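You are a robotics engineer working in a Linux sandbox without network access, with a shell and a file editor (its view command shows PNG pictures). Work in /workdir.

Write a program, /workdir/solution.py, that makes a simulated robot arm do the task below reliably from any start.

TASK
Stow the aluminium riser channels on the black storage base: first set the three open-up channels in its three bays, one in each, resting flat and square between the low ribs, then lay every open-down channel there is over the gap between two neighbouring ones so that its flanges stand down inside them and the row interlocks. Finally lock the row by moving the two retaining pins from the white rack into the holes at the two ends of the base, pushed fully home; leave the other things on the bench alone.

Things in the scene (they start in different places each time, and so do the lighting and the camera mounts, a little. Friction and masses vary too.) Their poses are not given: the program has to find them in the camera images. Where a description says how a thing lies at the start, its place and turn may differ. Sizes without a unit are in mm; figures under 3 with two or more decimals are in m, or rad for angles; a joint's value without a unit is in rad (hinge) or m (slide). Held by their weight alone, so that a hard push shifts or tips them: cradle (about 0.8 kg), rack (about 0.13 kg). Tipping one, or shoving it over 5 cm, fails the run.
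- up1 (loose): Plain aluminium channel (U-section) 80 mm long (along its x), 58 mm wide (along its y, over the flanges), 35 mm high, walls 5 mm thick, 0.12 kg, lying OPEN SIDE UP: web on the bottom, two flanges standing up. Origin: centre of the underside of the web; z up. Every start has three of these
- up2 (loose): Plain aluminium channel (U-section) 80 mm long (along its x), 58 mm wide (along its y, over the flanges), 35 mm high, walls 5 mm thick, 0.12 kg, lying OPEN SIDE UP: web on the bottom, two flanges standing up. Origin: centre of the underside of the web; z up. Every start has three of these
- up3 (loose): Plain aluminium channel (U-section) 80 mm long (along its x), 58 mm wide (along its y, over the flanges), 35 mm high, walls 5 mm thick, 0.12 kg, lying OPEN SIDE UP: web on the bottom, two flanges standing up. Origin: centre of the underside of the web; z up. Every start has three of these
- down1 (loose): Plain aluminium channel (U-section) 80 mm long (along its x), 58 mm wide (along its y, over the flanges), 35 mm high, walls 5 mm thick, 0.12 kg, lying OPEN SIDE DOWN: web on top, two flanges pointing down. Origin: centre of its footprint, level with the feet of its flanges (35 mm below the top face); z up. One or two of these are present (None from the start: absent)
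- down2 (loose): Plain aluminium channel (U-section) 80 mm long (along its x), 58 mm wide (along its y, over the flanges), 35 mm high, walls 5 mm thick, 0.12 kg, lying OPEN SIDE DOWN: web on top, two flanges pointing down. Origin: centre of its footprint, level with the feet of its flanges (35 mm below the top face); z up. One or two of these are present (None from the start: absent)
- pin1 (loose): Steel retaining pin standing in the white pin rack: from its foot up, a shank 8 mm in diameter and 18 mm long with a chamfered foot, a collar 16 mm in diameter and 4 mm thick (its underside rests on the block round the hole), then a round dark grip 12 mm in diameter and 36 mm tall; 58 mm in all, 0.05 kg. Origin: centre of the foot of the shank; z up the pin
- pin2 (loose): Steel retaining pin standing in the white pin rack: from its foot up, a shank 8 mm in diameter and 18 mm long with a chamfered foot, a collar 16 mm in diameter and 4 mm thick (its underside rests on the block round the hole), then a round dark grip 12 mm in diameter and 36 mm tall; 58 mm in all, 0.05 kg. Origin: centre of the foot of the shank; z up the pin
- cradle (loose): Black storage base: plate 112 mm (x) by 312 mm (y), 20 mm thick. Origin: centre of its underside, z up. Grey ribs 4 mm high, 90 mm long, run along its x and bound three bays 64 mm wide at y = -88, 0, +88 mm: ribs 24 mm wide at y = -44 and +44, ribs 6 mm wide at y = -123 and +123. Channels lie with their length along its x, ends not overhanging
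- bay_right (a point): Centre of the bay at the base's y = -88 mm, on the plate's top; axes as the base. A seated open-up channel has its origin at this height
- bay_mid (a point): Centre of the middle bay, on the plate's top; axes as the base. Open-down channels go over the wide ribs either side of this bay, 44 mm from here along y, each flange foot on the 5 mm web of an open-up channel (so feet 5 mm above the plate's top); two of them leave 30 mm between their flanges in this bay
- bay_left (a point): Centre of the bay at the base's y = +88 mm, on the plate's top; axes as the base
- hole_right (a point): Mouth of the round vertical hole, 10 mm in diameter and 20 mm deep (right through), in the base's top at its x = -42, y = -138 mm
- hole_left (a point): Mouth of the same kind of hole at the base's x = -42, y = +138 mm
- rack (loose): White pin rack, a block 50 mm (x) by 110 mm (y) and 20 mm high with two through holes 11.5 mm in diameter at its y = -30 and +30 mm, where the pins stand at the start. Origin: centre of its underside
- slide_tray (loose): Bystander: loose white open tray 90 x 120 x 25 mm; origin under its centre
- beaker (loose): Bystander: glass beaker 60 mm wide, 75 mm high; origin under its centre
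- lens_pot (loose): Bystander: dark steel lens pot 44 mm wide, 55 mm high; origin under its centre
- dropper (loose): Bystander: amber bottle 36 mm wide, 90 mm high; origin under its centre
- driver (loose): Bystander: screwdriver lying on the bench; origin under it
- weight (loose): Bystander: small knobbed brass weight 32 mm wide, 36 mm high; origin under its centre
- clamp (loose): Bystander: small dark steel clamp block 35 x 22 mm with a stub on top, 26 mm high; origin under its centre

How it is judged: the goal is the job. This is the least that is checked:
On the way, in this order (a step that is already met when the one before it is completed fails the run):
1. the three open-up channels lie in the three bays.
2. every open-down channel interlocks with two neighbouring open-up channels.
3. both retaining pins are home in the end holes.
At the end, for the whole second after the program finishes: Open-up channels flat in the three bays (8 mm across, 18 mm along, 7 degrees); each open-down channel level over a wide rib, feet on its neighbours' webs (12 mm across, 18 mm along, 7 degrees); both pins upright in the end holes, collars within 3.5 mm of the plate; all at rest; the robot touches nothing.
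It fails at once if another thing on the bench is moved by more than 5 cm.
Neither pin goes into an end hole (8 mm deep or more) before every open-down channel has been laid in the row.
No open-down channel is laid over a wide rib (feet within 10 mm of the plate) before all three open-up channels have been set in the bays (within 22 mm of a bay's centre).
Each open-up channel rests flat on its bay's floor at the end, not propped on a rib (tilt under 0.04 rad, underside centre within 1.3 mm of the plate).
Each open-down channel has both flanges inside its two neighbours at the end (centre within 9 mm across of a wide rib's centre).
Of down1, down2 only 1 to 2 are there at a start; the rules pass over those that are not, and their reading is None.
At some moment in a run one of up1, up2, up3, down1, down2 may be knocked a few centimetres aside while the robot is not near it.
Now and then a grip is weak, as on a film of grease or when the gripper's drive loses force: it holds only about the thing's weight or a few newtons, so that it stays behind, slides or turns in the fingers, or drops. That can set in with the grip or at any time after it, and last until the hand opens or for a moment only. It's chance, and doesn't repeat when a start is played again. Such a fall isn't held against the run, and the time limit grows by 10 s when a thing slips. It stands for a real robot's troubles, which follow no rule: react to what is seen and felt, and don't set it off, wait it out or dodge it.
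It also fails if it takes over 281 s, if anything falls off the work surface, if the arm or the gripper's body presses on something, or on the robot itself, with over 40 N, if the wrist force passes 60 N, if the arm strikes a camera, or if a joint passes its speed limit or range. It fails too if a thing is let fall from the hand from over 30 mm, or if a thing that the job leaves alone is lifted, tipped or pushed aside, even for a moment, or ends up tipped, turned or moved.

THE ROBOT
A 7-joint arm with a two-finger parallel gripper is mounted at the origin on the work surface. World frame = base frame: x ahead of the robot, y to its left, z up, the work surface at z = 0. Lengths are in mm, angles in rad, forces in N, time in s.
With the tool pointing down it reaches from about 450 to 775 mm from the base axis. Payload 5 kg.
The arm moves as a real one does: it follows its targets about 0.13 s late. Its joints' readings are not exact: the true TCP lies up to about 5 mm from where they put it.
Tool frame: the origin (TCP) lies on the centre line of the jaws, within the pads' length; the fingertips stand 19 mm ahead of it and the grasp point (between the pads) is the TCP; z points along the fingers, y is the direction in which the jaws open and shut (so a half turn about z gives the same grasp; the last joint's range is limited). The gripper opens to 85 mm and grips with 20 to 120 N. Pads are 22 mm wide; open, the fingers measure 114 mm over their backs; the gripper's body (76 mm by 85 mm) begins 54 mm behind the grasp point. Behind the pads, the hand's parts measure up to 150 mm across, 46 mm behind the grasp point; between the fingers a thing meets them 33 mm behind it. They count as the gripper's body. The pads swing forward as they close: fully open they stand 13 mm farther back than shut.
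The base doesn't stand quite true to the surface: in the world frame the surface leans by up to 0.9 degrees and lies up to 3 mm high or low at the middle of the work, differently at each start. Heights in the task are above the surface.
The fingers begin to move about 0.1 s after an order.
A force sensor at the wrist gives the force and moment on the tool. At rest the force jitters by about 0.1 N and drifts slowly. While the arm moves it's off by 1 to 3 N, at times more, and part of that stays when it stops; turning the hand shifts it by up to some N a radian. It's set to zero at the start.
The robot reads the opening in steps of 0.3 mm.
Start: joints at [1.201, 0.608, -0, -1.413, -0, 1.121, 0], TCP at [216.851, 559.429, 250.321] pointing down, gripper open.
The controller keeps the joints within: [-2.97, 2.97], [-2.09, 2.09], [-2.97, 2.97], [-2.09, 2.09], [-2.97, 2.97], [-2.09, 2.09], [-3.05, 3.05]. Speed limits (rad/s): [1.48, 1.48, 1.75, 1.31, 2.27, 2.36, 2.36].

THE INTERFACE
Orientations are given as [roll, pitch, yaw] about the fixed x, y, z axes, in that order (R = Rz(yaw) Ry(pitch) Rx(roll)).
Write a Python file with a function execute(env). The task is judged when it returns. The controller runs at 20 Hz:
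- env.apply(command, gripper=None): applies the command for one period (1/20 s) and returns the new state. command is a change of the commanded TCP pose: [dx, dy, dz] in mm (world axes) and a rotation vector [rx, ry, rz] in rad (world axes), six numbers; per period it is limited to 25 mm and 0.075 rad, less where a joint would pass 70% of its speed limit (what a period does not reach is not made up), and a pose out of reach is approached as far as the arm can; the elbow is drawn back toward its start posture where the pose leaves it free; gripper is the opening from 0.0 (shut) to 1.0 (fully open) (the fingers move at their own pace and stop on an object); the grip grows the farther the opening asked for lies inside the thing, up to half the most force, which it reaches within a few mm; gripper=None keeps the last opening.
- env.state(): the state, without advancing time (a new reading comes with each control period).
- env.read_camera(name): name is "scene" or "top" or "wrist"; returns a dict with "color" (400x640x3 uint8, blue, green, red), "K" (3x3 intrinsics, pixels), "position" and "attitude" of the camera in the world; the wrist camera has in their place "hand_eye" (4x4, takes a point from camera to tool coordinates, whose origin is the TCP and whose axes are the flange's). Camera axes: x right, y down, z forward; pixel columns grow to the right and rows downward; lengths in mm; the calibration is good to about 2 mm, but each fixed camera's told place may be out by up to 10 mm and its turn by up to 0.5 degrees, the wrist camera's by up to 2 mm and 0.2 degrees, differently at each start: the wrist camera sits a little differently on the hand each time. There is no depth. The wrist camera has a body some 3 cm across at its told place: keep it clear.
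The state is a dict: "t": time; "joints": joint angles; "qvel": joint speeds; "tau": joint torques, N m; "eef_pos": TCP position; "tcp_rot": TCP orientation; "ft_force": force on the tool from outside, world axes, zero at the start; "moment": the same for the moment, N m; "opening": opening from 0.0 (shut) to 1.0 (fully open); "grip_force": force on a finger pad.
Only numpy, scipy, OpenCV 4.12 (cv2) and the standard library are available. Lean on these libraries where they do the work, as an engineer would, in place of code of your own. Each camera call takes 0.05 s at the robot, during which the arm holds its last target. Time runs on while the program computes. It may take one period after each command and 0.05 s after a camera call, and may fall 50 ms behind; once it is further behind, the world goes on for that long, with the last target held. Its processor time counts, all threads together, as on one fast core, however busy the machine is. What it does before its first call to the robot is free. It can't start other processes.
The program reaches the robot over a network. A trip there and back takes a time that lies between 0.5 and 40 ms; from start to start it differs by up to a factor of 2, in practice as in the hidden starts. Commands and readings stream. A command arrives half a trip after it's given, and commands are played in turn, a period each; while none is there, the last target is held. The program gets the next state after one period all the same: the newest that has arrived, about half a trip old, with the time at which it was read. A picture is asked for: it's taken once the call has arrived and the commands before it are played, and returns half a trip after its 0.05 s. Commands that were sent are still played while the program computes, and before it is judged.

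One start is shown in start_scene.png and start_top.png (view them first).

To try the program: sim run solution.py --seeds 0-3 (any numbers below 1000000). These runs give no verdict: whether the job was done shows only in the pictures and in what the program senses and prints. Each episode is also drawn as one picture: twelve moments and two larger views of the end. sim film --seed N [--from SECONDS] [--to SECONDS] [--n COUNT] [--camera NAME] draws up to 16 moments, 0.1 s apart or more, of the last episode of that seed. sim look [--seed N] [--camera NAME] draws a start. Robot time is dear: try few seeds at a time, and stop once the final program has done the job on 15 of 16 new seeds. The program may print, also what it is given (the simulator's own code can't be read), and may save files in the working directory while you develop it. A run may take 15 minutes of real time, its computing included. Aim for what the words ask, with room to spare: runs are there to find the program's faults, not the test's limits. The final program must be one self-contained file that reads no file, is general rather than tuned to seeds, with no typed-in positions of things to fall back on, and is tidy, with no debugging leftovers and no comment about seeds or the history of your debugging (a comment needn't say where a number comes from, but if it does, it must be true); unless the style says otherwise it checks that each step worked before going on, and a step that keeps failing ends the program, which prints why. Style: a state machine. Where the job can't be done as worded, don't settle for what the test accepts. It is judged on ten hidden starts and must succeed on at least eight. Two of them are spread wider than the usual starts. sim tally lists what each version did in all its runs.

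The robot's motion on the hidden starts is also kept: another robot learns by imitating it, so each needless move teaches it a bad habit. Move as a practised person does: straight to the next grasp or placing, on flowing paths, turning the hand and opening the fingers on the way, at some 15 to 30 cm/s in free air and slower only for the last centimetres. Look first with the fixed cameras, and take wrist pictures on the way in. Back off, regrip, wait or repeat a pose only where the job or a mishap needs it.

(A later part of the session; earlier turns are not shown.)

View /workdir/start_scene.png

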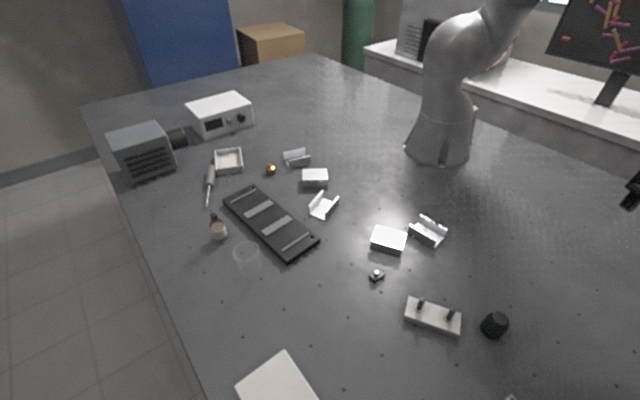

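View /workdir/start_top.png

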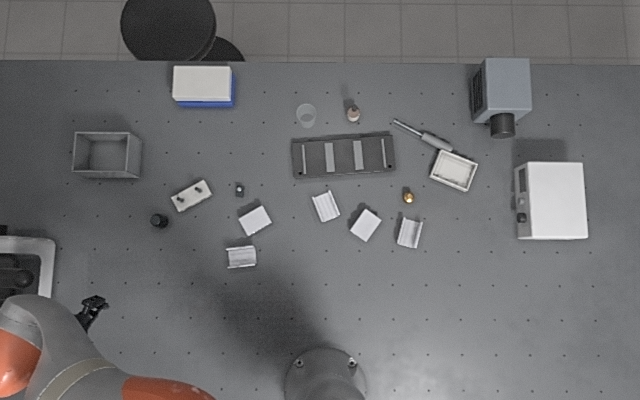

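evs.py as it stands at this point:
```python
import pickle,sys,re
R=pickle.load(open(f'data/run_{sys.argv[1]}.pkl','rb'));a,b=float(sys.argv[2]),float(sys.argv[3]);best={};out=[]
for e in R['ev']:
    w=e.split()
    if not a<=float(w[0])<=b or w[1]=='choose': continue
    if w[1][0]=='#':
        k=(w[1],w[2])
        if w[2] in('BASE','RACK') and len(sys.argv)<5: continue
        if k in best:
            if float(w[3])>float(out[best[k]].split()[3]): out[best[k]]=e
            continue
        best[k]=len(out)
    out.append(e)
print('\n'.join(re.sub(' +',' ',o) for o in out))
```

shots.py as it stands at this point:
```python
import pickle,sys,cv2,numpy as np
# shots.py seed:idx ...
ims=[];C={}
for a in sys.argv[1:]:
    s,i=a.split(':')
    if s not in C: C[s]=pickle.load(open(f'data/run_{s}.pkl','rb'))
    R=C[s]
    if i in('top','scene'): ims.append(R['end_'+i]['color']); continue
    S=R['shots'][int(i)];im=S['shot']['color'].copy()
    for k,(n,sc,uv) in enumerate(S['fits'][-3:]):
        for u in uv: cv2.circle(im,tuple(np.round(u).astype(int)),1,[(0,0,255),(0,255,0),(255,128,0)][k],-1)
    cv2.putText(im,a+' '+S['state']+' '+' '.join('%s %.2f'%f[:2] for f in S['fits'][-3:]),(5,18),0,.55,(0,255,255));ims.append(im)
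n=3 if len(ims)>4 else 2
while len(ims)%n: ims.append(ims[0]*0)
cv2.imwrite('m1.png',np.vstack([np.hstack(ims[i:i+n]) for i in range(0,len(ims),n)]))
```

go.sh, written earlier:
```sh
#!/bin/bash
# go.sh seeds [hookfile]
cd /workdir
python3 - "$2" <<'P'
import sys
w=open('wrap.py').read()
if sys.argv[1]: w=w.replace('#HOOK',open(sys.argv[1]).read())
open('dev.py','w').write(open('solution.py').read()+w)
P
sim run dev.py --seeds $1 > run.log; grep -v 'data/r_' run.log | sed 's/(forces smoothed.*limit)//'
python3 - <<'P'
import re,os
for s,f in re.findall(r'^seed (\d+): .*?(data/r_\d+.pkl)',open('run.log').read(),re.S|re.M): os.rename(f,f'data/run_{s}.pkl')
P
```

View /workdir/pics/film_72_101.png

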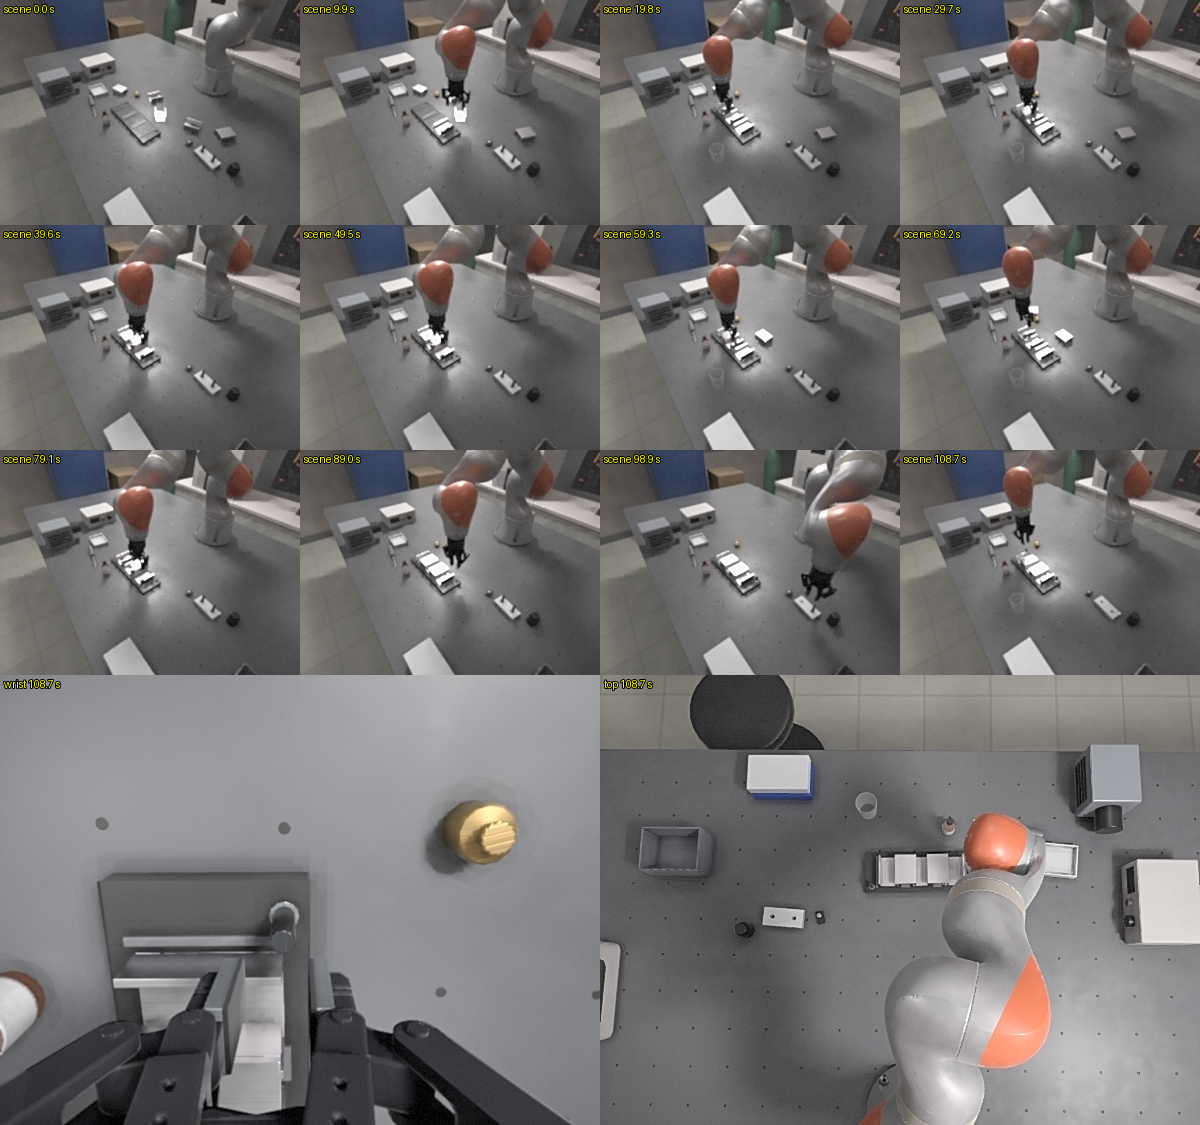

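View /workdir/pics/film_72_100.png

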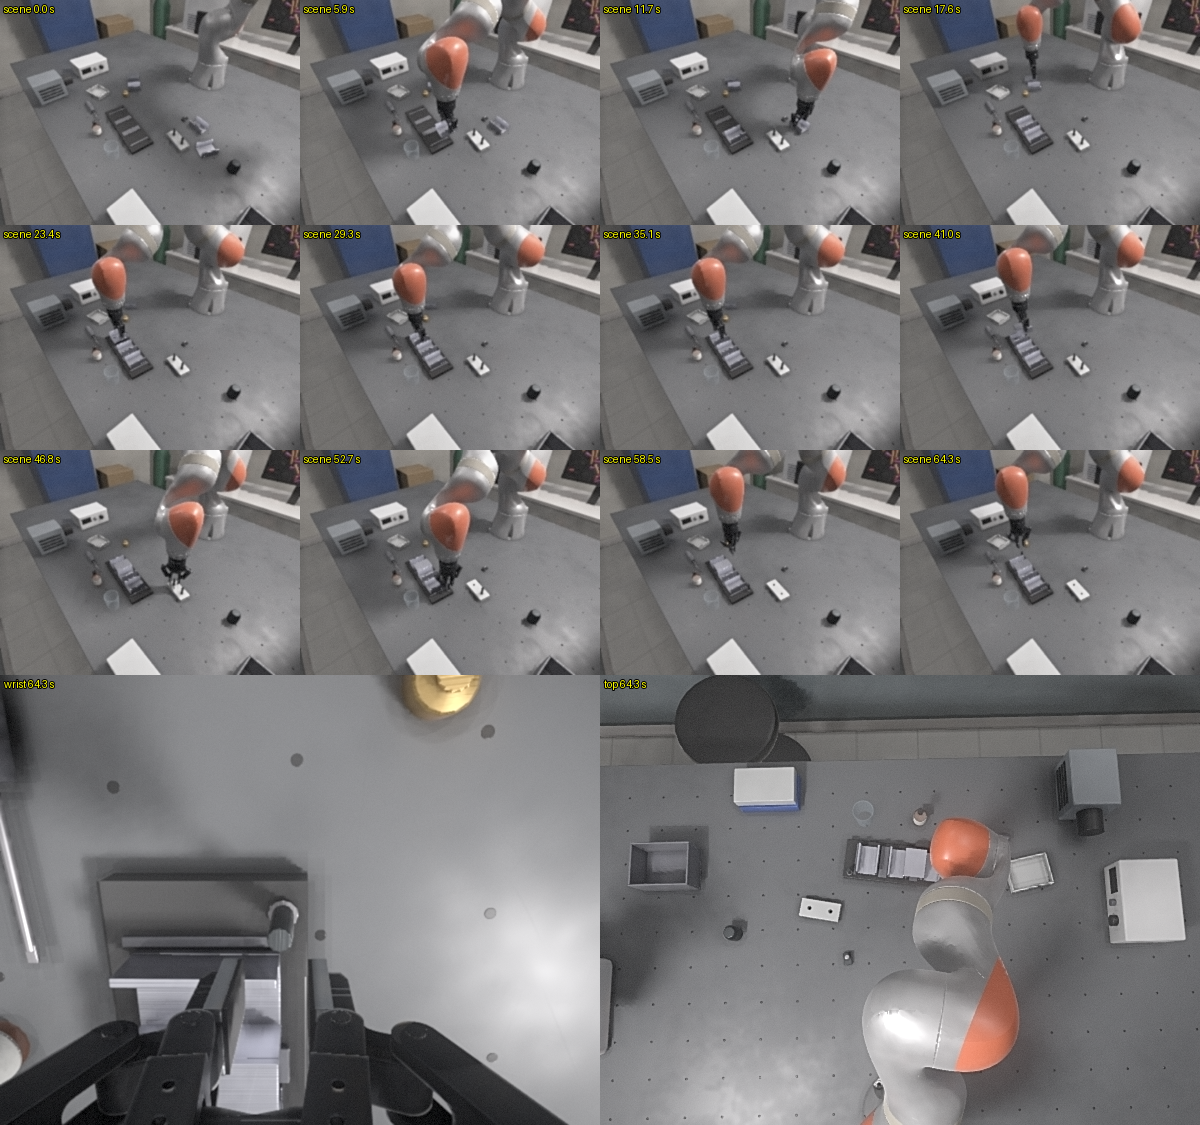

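```bash
cd /workdir && ./go.sh 100-101; python3 evs.py 100 17 42 1; echo; python3 evs.py 101 22 70 1
```

```text
seed 100: ran (75.38 s, 5.22 s of it while the program computed)
  peaks : {'wrist_N': 14.59, 'joint_speed': 0.63}
  printed:
    51.4 the row looks disturbed
    73.9 all channels are stowed and both pins are home
seed 101: ran (109.46 s, 7.52 s of it while the program computed)
  peaks : {'wrist_N': 16.92, 'joint_speed': 0.63}
  printed:
    35.2 the open-down channel is not lined up with its place
    36.2 the open-down channel is not lined up with its place
    45.4 the open-down channel is not lined up with its place
    45.9 the row looks disturbed
    56.0 the grip on the open-down channel is weak
    59.7 the grip on the open-down channel is weak
    107.9 all channels are stowed and both pins are home
seed 100 drawn, picture: /workdir/pics/film_74_100.png
seed 101 drawn, picture: /workdir/pics/film_74_101.png
2 run
17.69 #13 UP 0.50 n=110 441.4 -251.2 13.3 | 0.1 -0.1 147.4
18.36 #14 UP 0.57 n=116 445.8 -255.1 13.9 | -0.0 -0.0 147.0
19.14 grasp
19.14 #15 UP 0.57 n=155 687.4 80.5 21.0 | -0.4 -1.2 172.2
19.60 lift
20.00 carry
21.06 #16 UP 0.60 n=81 -12.2 -1.3 55.2 | -180.0 14.7 -180.0
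21.06 held 0.60 -12.2 1.3 -55.2 | 0.0 -14.7 180.0 d=[-12.1 -0.7 25.2]
21.06 #16 BASE 0.48 n=153 680.5 11.9 2.8 | -0.1 -0.0 -7.8
21.87 held 0.58 -12.3 1.5 -56.3 | 0.0 -14.6 -180.0 d=[-0.1 -0.3 1.2]
21.87 #17 BASE 0.65 n=103 680.5 11.4 2.7 | -0.1 -0.1 -7.8
22.72 seat
23.82 lower False dz=-3.4 F=[ 0. -0.6 -0.1]
23.82 release
24.38 #18 UP 0.68 n=111 668.9 -78.1 23.2 | 0.1 -0.2 170.1
24.38 #18 BASE 0.71 n=99 680.5 12.5 5.2 | 0.2 -0.3 -7.7
24.38 seat None 0.8 -91.3 18.4 | 0.3 -0.5 177.9
24.38 approach
24.56 #19 UP 0.77 n=110 668.6 -78.3 23.4 | 0.4 -0.2 169.7
25.12 #20 UP 0.81 n=123 668.4 -78.9 23.1 | 1.1 -0.2 169.5
25.74 grasp
26.54 lift
27.09 carry
27.20 held 0.64 -0.4 0.7 -29.8 | 0.0 -0.6 -180.0 d=[-0.3 -0.1 -0.1]
27.20 #21 BASE 0.55 n=135 680.0 12.6 5.6 | 0.3 -0.4 -8.1
27.20 #21 UP 0.68 n=113 679.3 12.3 22.7 | -0.5 -0.9 172.5
27.68 held 0.62 -0.4 0.7 -29.9 | 0.1 -0.7 -180.0 d=[-0. -0. 0.1]
27.68 #22 BASE 0.56 n=130 679.9 12.5 5.4 | 0.3 -0.5 -7.9
28.19 seat
29.09 lower True dz=-2.2 F=[-1.2 -0.1 5.7]
29.09 release
29.76 #23 UP 0.71 n=124 667.2 -75.7 24.1 | -0.4 -1.3 171.9
29.76 #23 BASE 0.63 n=146 679.9 12.1 5.1 | 0.3 -0.5 -8.1
29.76 seat 0 -0.0 -88.5 19.5 | -0.1 -1.8 180.0
29.76 approach
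31.46 #24 DOWN 0.52 n=99 408.7 -333.7 14.6 | 0.0 -0.0 139.8
31.46 approach
31.65 #25 DOWN 0.71 n=76 410.4 -332.3 7.2 | -0.0 0.1 140.6
32.11 #26 DOWN 0.78 n=75 410.7 -331.5 3.0 | -0.0 0.1 140.8
32.66 grasp
33.46 lift
33.91 carry
35.58 held 0.46 -0.9 0.9 -31.3 | 0.0 0.2 180.0 d=[-1. -0.3 1.5]
35.58 #27 BASE 0.35 n=98 682.8 14.4 5.3 | 0.4 -0.5 -8.2
36.28 held 0.68 -0.9 0.7 -31.8 | 0.0 0.2 180.0 d=[-0.1 0.3 0.5]
36.28 #28 BASE 0.55 n=182 679.8 12.0 4.9 | 0.4 -0.6 -8.0
37.18 seat
37.78 lower True dz=-0.4 F=[-0.4 0.2 5.1]
37.78 release
38.39 #29 DOWN 0.66 n=88 672.8 -31.5 27.4 | -0.1 -0.4 171.7
38.39 #29 BASE 0.56 n=139 679.9 12.3 1.9 | 0.1 -1.0 -8.1
38.39 #29 UP 0.71 n=67 679.6 12.2 24.3 | -0.4 -0.3 172.2
38.39 seat 0 -0.6 -44.0 23.3 | -0.1 -1.6 179.8
38.39 approach
39.51 #30 RACK 0.42 n=102 551.1 241.9 3.5 | 0.0 -0.0 169.3
40.12 #31 RACK 0.85 n=108 552.9 237.4 4.5 | 0.0 -0.2 169.3
40.12 #31 PIN 0.56 n=95 548.6 208.3 6.4 | -0.0 0.0 169.3
41.15 grasp
41.15 #32 UP 0.52 n=155 687.6 81.0 21.0 | -0.4 -1.2 171.7
41.15 #32 DOWN 0.37 n=84 667.1 -5.4 23.3 | -0.1 -1.6 173.2
41.64 lift

22.65 #19 DOWN 0.66 n=78 561.8 -305.2 1.6 | 0.1 0.0 106.6
23.25 #20 DOWN 0.79 n=77 562.9 -304.4 2.0 | -0.1 0.1 106.9
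23.80 grasp
23.80 #21 UP 0.66 n=131 636.5 -20.0 19.6 | 0.3 -0.1 1.8
24.27 lift
24.67 carry
25.77 held 0.62 0.7 0.5 -28.6 | -0.0 0.5 -180.0 d=[ 0.7 -0.2 -1.2]
25.77 #22 BASE 0.67 n=91 638.5 -14.6 3.1 | -0.2 -0.7 1.5
25.77 #22 UP 0.68 n=73 640.1 -102.5 23.2 | -0.0 1.0 -177.7
26.56 held 0.72 0.5 0.5 -29.2 | -0.0 0.7 180.0 d=[-0.2 -0. 0.6]
26.56 #23 BASE 0.67 n=162 636.9 -15.5 3.0 | -0.1 -0.7 2.0
27.09 seat
27.64 lower True dz=0.0 F=[-2.8 0. 9.8]
27.64 release
28.24 #24 DOWN 0.77 n=85 638.5 -59.8 27.6 | 0.2 1.0 -178.1
28.24 #24 BASE 0.66 n=138 636.6 -15.3 3.0 | -0.2 -0.7 1.9
28.24 #24 UP 0.78 n=78 634.4 72.5 23.1 | -0.1 -1.1 1.8
28.24 seat 0 0.6 -44.6 24.4 | -0.0 0.3 179.9
28.24 approach
30.52 #25 DOWN 0.68 n=103 324.9 337.6 -5.7 | -0.1 0.2 158.3
31.18 #26 DOWN 0.81 n=75 326.0 336.1 -5.4 | -0.1 0.3 158.4
31.73 grasp
31.73 #27 UP 0.61 n=84 636.5 -19.5 19.6 | 0.3 -0.1 1.3
31.73 #27 DOWN 0.64 n=78 634.9 -64.9 24.4 | -0.0 0.3 177.8
32.21 lift
32.61 carry
34.46 held 0.57 0.3 0.3 -29.3 | -0.0 0.9 180.0 d=[ 0.2 0.1 -0.4]
34.46 #28 BASE 0.75 n=92 638.0 -14.3 2.7 | -0.3 -0.7 2.2
34.46 #28 UP 0.57 n=76 637.0 -15.0 22.4 | -0.1 -0.8 2.1
35.25 held 0.72 0.2 0.4 -29.6 | -0.0 1.0 179.9 d=[-0.1 -0.1 0.3]
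35.25 #29 BASE 0.43 n=139 637.1 -14.6 2.8 | -0.2 -0.8 1.6
35.25 !! the open-down channel is not lined up with its place
35.25 back_off
35.67 carry
35.78 held 0.74 0.3 0.4 -29.6 | -0.0 1.1 179.9 d=[0.1 0. 0. ]
35.78 #30 BASE 0.50 n=148 636.9 -14.8 2.7 | -0.3 -0.8 1.8
36.25 held 0.74 0.3 0.4 -29.7 | -0.1 1.1 179.8 d=[-0. -0. 0.1]
36.25 #31 BASE 0.43 n=151 637.0 -14.8 2.8 | -0.3 -0.8 1.8
36.25 !! the open-down channel is not lined up with its place
36.25 back_off
36.56 set_aside
38.42 held 0.50 0.3 0.5 -30.1 | -0.1 0.9 179.9 d=[ 0. -0.1 0.4]
40.72 lower False dz=-24.5 F=[-0.2 0.4 2. ]
40.72 release
41.37 #33 DOWN 0.63 n=88 468.4 31.1 0.4 | -0.1 1.2 94.0
41.37 seat None -167.8 52.0 0.2 | 0.6 0.9 91.7
41.37 approach
41.48 #34 DOWN 0.76 n=81 468.6 31.9 -0.0 | -0.3 0.8 93.8
41.77 #35 DOWN 0.78 n=77 468.7 31.7 -0.5 | -0.5 0.6 93.8
42.38 grasp
42.38 #36 UP 0.57 n=99 627.8 -112.1 20.9 | -0.2 0.0 -177.4
42.38 #36 DOWN 0.59 n=71 635.2 -65.0 24.4 | -0.0 0.3 177.7
42.80 lift
43.20 carry
44.60 held 0.58 -0.2 0.4 -30.3 | -0.0 0.5 180.0 d=[-0.5 -0. 0.6]
44.60 #37 BASE 0.71 n=77 638.0 -14.4 2.0 | 0.0 -0.7 2.3
44.60 #37 UP 0.76 n=79 635.2 74.0 22.6 | 0.2 -1.1 1.3
45.37 held 0.72 -0.5 0.4 -30.9 | -0.0 0.4 180.0 d=[-0.3 0. 0.6]
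45.37 #38 BASE 0.52 n=164 647.6 -14.6 2.6 | -0.1 -0.3 1.9
45.37 !! the open-down channel is not lined up with its place
45.37 back_off
45.79 carry
45.89 held 0.72 -0.5 0.4 -31.0 | -0.0 0.4 180.0 d=[ 0. -0. 0.1]
45.89 #39 BASE 0.55 n=164 647.7 -14.5 2.8 | -0.1 -0.1 2.0
45.89 #39 UP 0.71 n=77 634.6 73.5 22.6 | 0.3 -0.5 1.2
45.89 !! the row looks disturbed
45.89 #39 DOWN 0.48 n=99 667.0 -74.7 27.0 | 0.1 0.1 -177.8
45.89 put_back
47.98 held 0.51 -0.4 0.5 -31.4 | -0.0 0.3 180.0 d=[ 0. -0.1 0.4]
49.38 lower False dz=-26.8 F=[ 0.6 -0.5 2.1]
49.38 release
50.03 #41 DOWN 0.73 n=85 468.4 32.1 -0.9 | -0.3 0.3 94.0
50.03 seat None -177.6 52.7 -3.3 | -0.2 0.1 92.0
50.03 inspect_row
52.28 #42 BASE 0.54 n=232 637.0 -15.2 2.2 | -0.4 -0.1 1.5
52.28 #42 DOWN 0.68 n=79 635.1 -61.6 26.8 | 1.1 0.5 177.7
52.28 seat 0 -3.1 -46.5 24.3 | 0.8 0.3 176.2
52.28 #42 UP 0.82 n=153 634.5 74.0 21.5 | 0.6 -0.7 1.2
52.28 seat None -11.5 -91.1 20.2 | -0.1 0.5 -180.0
52.28 seat 2 -0.1 89.1 19.9 | 1.0 -0.6 -0.3
52.28 seat 1 -0.3 -0.2 19.6 | 0.2 -0.2 0.7
52.28 approach
53.70 #43 DOWN 0.68 n=83 635.1 -61.9 26.7 | 1.5 0.5 177.7
54.30 #44 DOWN 0.71 n=75 635.2 -60.7 27.0 | 0.9 0.7 177.9
54.90 grasp
55.70 lift
55.95 !! the grip on the open-down channel is weak
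55.95 put_back
56.06 held 0.56 0.5 0.5 -29.0 | 0.0 0.9 180.0 d=[ 0.1 -0.1 -0.8]
57.21 lower False dz=0.0 F=[0.4 0.1 1.1]
57.21 release
57.81 #46 DOWN 0.71 n=83 635.6 -60.4 27.6 | 0.0 1.1 178.0
57.81 #46 BASE 0.63 n=151 636.8 -14.9 2.6 | -0.4 -0.4 1.9
57.81 #46 UP 0.75 n=68 634.0 74.0 22.0 | 0.4 -1.0 1.7
57.81 seat 0 -2.5 -45.6 24.8 | -0.3 0.7 176.1
57.81 approach
58.09 #47 DOWN 0.68 n=78 635.5 -60.4 27.7 | 0.0 1.0 178.0
58.39 #48 DOWN 0.69 n=77 635.6 -60.4 27.5 | 0.0 0.9 178.0
59.07 grasp
59.07 #49 UP 0.57 n=108 634.6 70.3 19.9 | 1.0 -0.6 0.2
59.42 lift
59.67 !! the grip on the open-down channel is weak
59.67 put_back
59.77 held 0.55 0.3 0.5 -29.5 | 0.0 0.9 -180.0 d=[-0.1 -0.1 -0.2]
60.92 lower False dz=0.0 F=[-0.1 -0.4 0.6]
60.92 release
61.52 #51 DOWN 0.70 n=83 635.7 -60.6 27.8 | -0.1 1.1 177.9
61.52 #51 BASE 0.65 n=151 636.8 -15.0 2.8 | -0.3 -0.6 2.0
61.52 #51 UP 0.75 n=70 634.2 73.8 22.2 | 0.5 -1.2 1.6
61.52 seat 0 -2.4 -45.7 24.9 | -0.3 0.5 176.0
61.52 approach
61.75 #52 DOWN 0.67 n=78 635.7 -60.6 27.7 | -0.0 1.1 177.9
62.05 #53 DOWN 0.66 n=78 635.7 -60.6 27.6 | -0.0 1.1 178.0
62.65 grasp
62.65 #54 UP 0.58 n=104 634.7 70.4 19.9 | 1.0 -0.6 0.2
63.01 lift
63.51 set_aside
65.06 held 0.66 0.4 0.5 -29.3 | -0.0 1.2 -180.0 d=[-0.1 -0.1 -0.4]
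67.36 lower False dz=0.0 F=[-0.2 0.8 1.3]
67.36 release
68.02 #56 DOWN 0.72 n=87 466.3 -290.8 2.9 | 0.7 0.8 -121.8
68.02 seat None -179.8 -269.8 0.5 | 0.0 0.7 -123.8
68.02 approach
68.87 #57 UP 0.75 n=69 628.0 -107.0 23.5 | 0.9 0.4 -178.3
69.52 #58 UP 0.80 n=126 628.2 -106.2 23.5 | 0.8 0.8 -178.3
```

```bash
cd /workdir && python3 evs.py 100 0 18 1 | grep -E '#|lower|seat '; python3 evs.py 100 42 75 1| grep -E '#|lower|seat |!!'; python3 shots.py 100:2 100:3 100:13 100:14 100:16 100:27 100:28 101:29 101:38
```

View /workdir/m1.png

```text
2.61 #2 UP 0.67 n=89 491.1 357.4 2.3 | 0.0 -0.0 153.2
3.30 #3 UP 0.82 n=120 491.9 358.9 1.4 | 0.0 -0.2 153.2
5.87 #4 BASE 0.56 n=105 681.5 10.6 2.8 | 0.1 -0.0 -7.7
6.66 #5 BASE 0.70 n=161 679.9 12.6 1.5 | 0.0 -0.1 -7.8
7.71 lower True dz=0.1 F=[-2.6 -0.2 9.3]
8.37 #6 UP 0.73 n=126 691.3 100.3 23.0 | -0.5 -1.3 172.1
8.37 #6 BASE 0.63 n=164 678.2 12.2 1.9 | 0.1 0.1 -7.8
8.37 seat 2 1.0 89.1 21.0 | -0.4 -1.2 179.9
9.76 #7 UP 0.49 n=97 402.5 251.4 -1.3 | 0.0 -0.1 84.6
10.47 #8 UP 0.79 n=118 405.8 247.6 2.7 | -0.0 0.0 84.9
11.47 #9 UP 0.52 n=155 687.6 80.7 21.0 | -0.4 -1.2 172.1
13.74 #10 BASE 0.62 n=155 681.9 11.0 1.9 | 0.1 -0.0 -7.2
13.74 #10 UP 0.58 n=107 694.1 98.6 22.6 | -0.4 -1.1 173.4
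14.47 #11 BASE 0.71 n=223 679.1 12.1 1.4 | -0.0 0.0 -7.8
15.53 lower True dz=0.1 F=[-2.6 0. 10.1]
16.18 #12 UP 0.73 n=125 678.8 12.3 23.1 | -0.4 -1.4 172.2
16.18 #12 BASE 0.68 n=227 678.7 11.8 2.0 | -0.1 -0.0 -7.8
16.18 seat 1 -0.1 0.1 20.2 | -0.4 -1.4 179.9
17.69 #13 UP 0.50 n=110 441.4 -251.2 13.3 | 0.1 -0.1 147.4
42.56 #33 BASE 0.59 n=134 684.3 12.2 3.9 | -0.2 -1.1 -7.2
42.56 #33 UP 0.54 n=137 695.3 101.4 24.6 | -0.2 -0.2 173.2
43.35 #34 BASE 0.77 n=96 681.6 10.4 3.6 | -0.4 -1.1 -7.4
44.50 lower False dz=16.1 F=[-0.6 0.8 0.2]
45.10 lower False dz=6.1 F=[-0.6 1.9 0.6]
45.55 lower True dz=2.1 F=[-2.6 1.7 10.4]
46.21 #35 PIN 0.62 n=96 657.3 150.5 3.9 | 0.1 -0.4 -7.4
46.21 #35 BASE 0.74 n=92 680.7 9.7 3.6 | -0.4 -1.0 -7.6
46.21 seat 0 -41.7 136.5 1.9 | 0.5 0.6 0.2
47.67 #36 RACK 0.77 n=85 552.3 239.6 5.3 | 0.0 -0.5 168.8
47.67 #36 PIN 0.36 n=52 558.9 267.2 6.6 | 0.0 -0.0 169.1
48.36 #37 RACK 0.84 n=99 552.3 238.9 4.2 | 0.1 -0.6 169.3
48.36 #37 PIN 0.59 n=94 557.1 268.3 6.2 | 0.0 0.0 169.3
49.36 #38 UP 0.56 n=155 687.4 81.0 21.0 | -0.4 -1.2 171.7
49.36 #38 DOWN 0.36 n=85 667.1 -5.4 23.3 | -0.1 -1.6 172.8
51.39 #39 BASE 0.48 n=116 682.1 10.5 3.6 | -0.4 -0.9 -9.2
51.39 #39 UP 0.58 n=114 691.8 95.0 26.3 | -0.1 -0.4 172.1
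51.39 !! the row looks disturbed
52.03 #40 BASE 0.40 n=102 683.4 7.0 6.9 | -0.1 -0.8 -8.8
55.64 lower False dz=-2.4 F=[-0.5 0.6 1.2]
56.25 #42 PIN 0.57 n=107 556.9 267.8 7.5 | 0.5 -0.1 169.3
56.25 seat None -164.4 234.8 3.5 | 0.1 -1.0 178.5
58.12 #43 BASE 0.63 n=212 679.9 11.0 3.1 | 0.5 -0.9 -8.2
58.12 #43 DOWN 0.80 n=78 672.4 -32.4 24.6 | -0.0 -1.3 171.7
58.12 seat None -0.4 -44.3 22.9 | 0.2 -2.1 179.5
58.12 #43 UP 0.77 n=71 679.7 11.8 22.1 | -0.4 -0.9 172.4
58.12 seat 2 1.6 89.3 19.5 | -0.3 -1.4 -179.7
58.12 seat 1 0.8 0.5 20.3 | -0.3 -1.6 -179.7
58.12 seat 0 1.1 -89.0 19.2 | 0.0 -1.7 179.4
59.41 #44 DOWN 0.79 n=76 672.1 -32.7 24.1 | 0.2 -1.7 171.7
59.97 #45 DOWN 0.71 n=67 672.2 -31.8 24.1 | -0.1 -1.5 171.8
61.98 #46 BASE 0.65 n=164 679.1 11.8 2.2 | 0.1 -0.7 -7.8
61.98 #46 UP 0.79 n=76 679.3 12.2 22.4 | -0.3 -0.8 172.6
62.52 #47 BASE 0.71 n=162 679.2 11.7 0.6 | 0.1 -0.8 -7.8
63.50 lower True dz=0.6 F=[-1.3 0.1 8. ]
64.16 #48 DOWN 0.69 n=84 672.6 -31.4 27.1 | -0.3 -0.5 172.1
64.16 #48 BASE 0.51 n=147 678.9 12.0 0.4 | -0.2 -0.9 -7.8
64.16 #48 UP 0.73 n=70 679.2 12.3 23.8 | -0.2 -0.8 172.5
64.16 seat 0 -0.3 -43.9 23.5 | -0.4 -1.3 179.8
65.54 #49 RACK 0.61 n=48 552.4 238.5 4.2 | 0.1 -0.6 169.5
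65.54 #49 PIN 0.00 n=0 556.9 267.8 6.2 | 0.0 0.0 169.3
66.16 #50 RACK 0.88 n=108 553.0 239.5 4.3 | 0.1 -0.7 169.4
66.16 #50 PIN 0.61 n=94 558.5 268.8 6.2 | 0.0 -0.0 169.3
67.20 #51 UP 0.57 n=155 687.8 80.9 19.5 | -0.3 -1.4 171.8
67.20 #51 DOWN 0.42 n=90 668.5 -49.8 23.5 | -0.4 -1.3 171.5
69.21 #52 BASE 0.49 n=116 683.1 9.0 3.4 | -0.2 -0.6 -8.3
69.83 #53 BASE 0.52 n=123 682.4 9.9 3.5 | 0.1 -0.7 -8.1
69.83 #53 UP 0.60 n=83 670.0 -79.9 22.7 | -0.1 -0.9 171.5
69.83 #53 DOWN 0.52 n=70 675.4 -38.9 27.3 | -0.5 -0.5 171.7
70.59 #54 BASE 0.73 n=89 683.2 11.7 3.3 | 0.2 -0.7 -8.1
71.79 lower False dz=16.1 F=[ 0.3 0.3 -0.4]
72.39 lower False dz=6.1 F=[-0.4 -0.3 0.2]
72.89 lower True dz=1.7 F=[-2.5 0.2 10.7]
73.55 #55 PIN 0.57 n=94 622.4 -117.6 4.4 | 0.2 -0.2 -8.1
73.55 #55 BASE 0.74 n=72 683.7 12.5 3.4 | 0.2 -0.7 -8.0
73.55 seat 1 -42.5 -137.4 2.1 | -0.1 0.5 -0.1
73.92 #56 UP 0.59 n=155 687.7 80.6 19.5 | -0.3 -1.4 172.2
73.92 !! all channels are stowed and both pins are home
```

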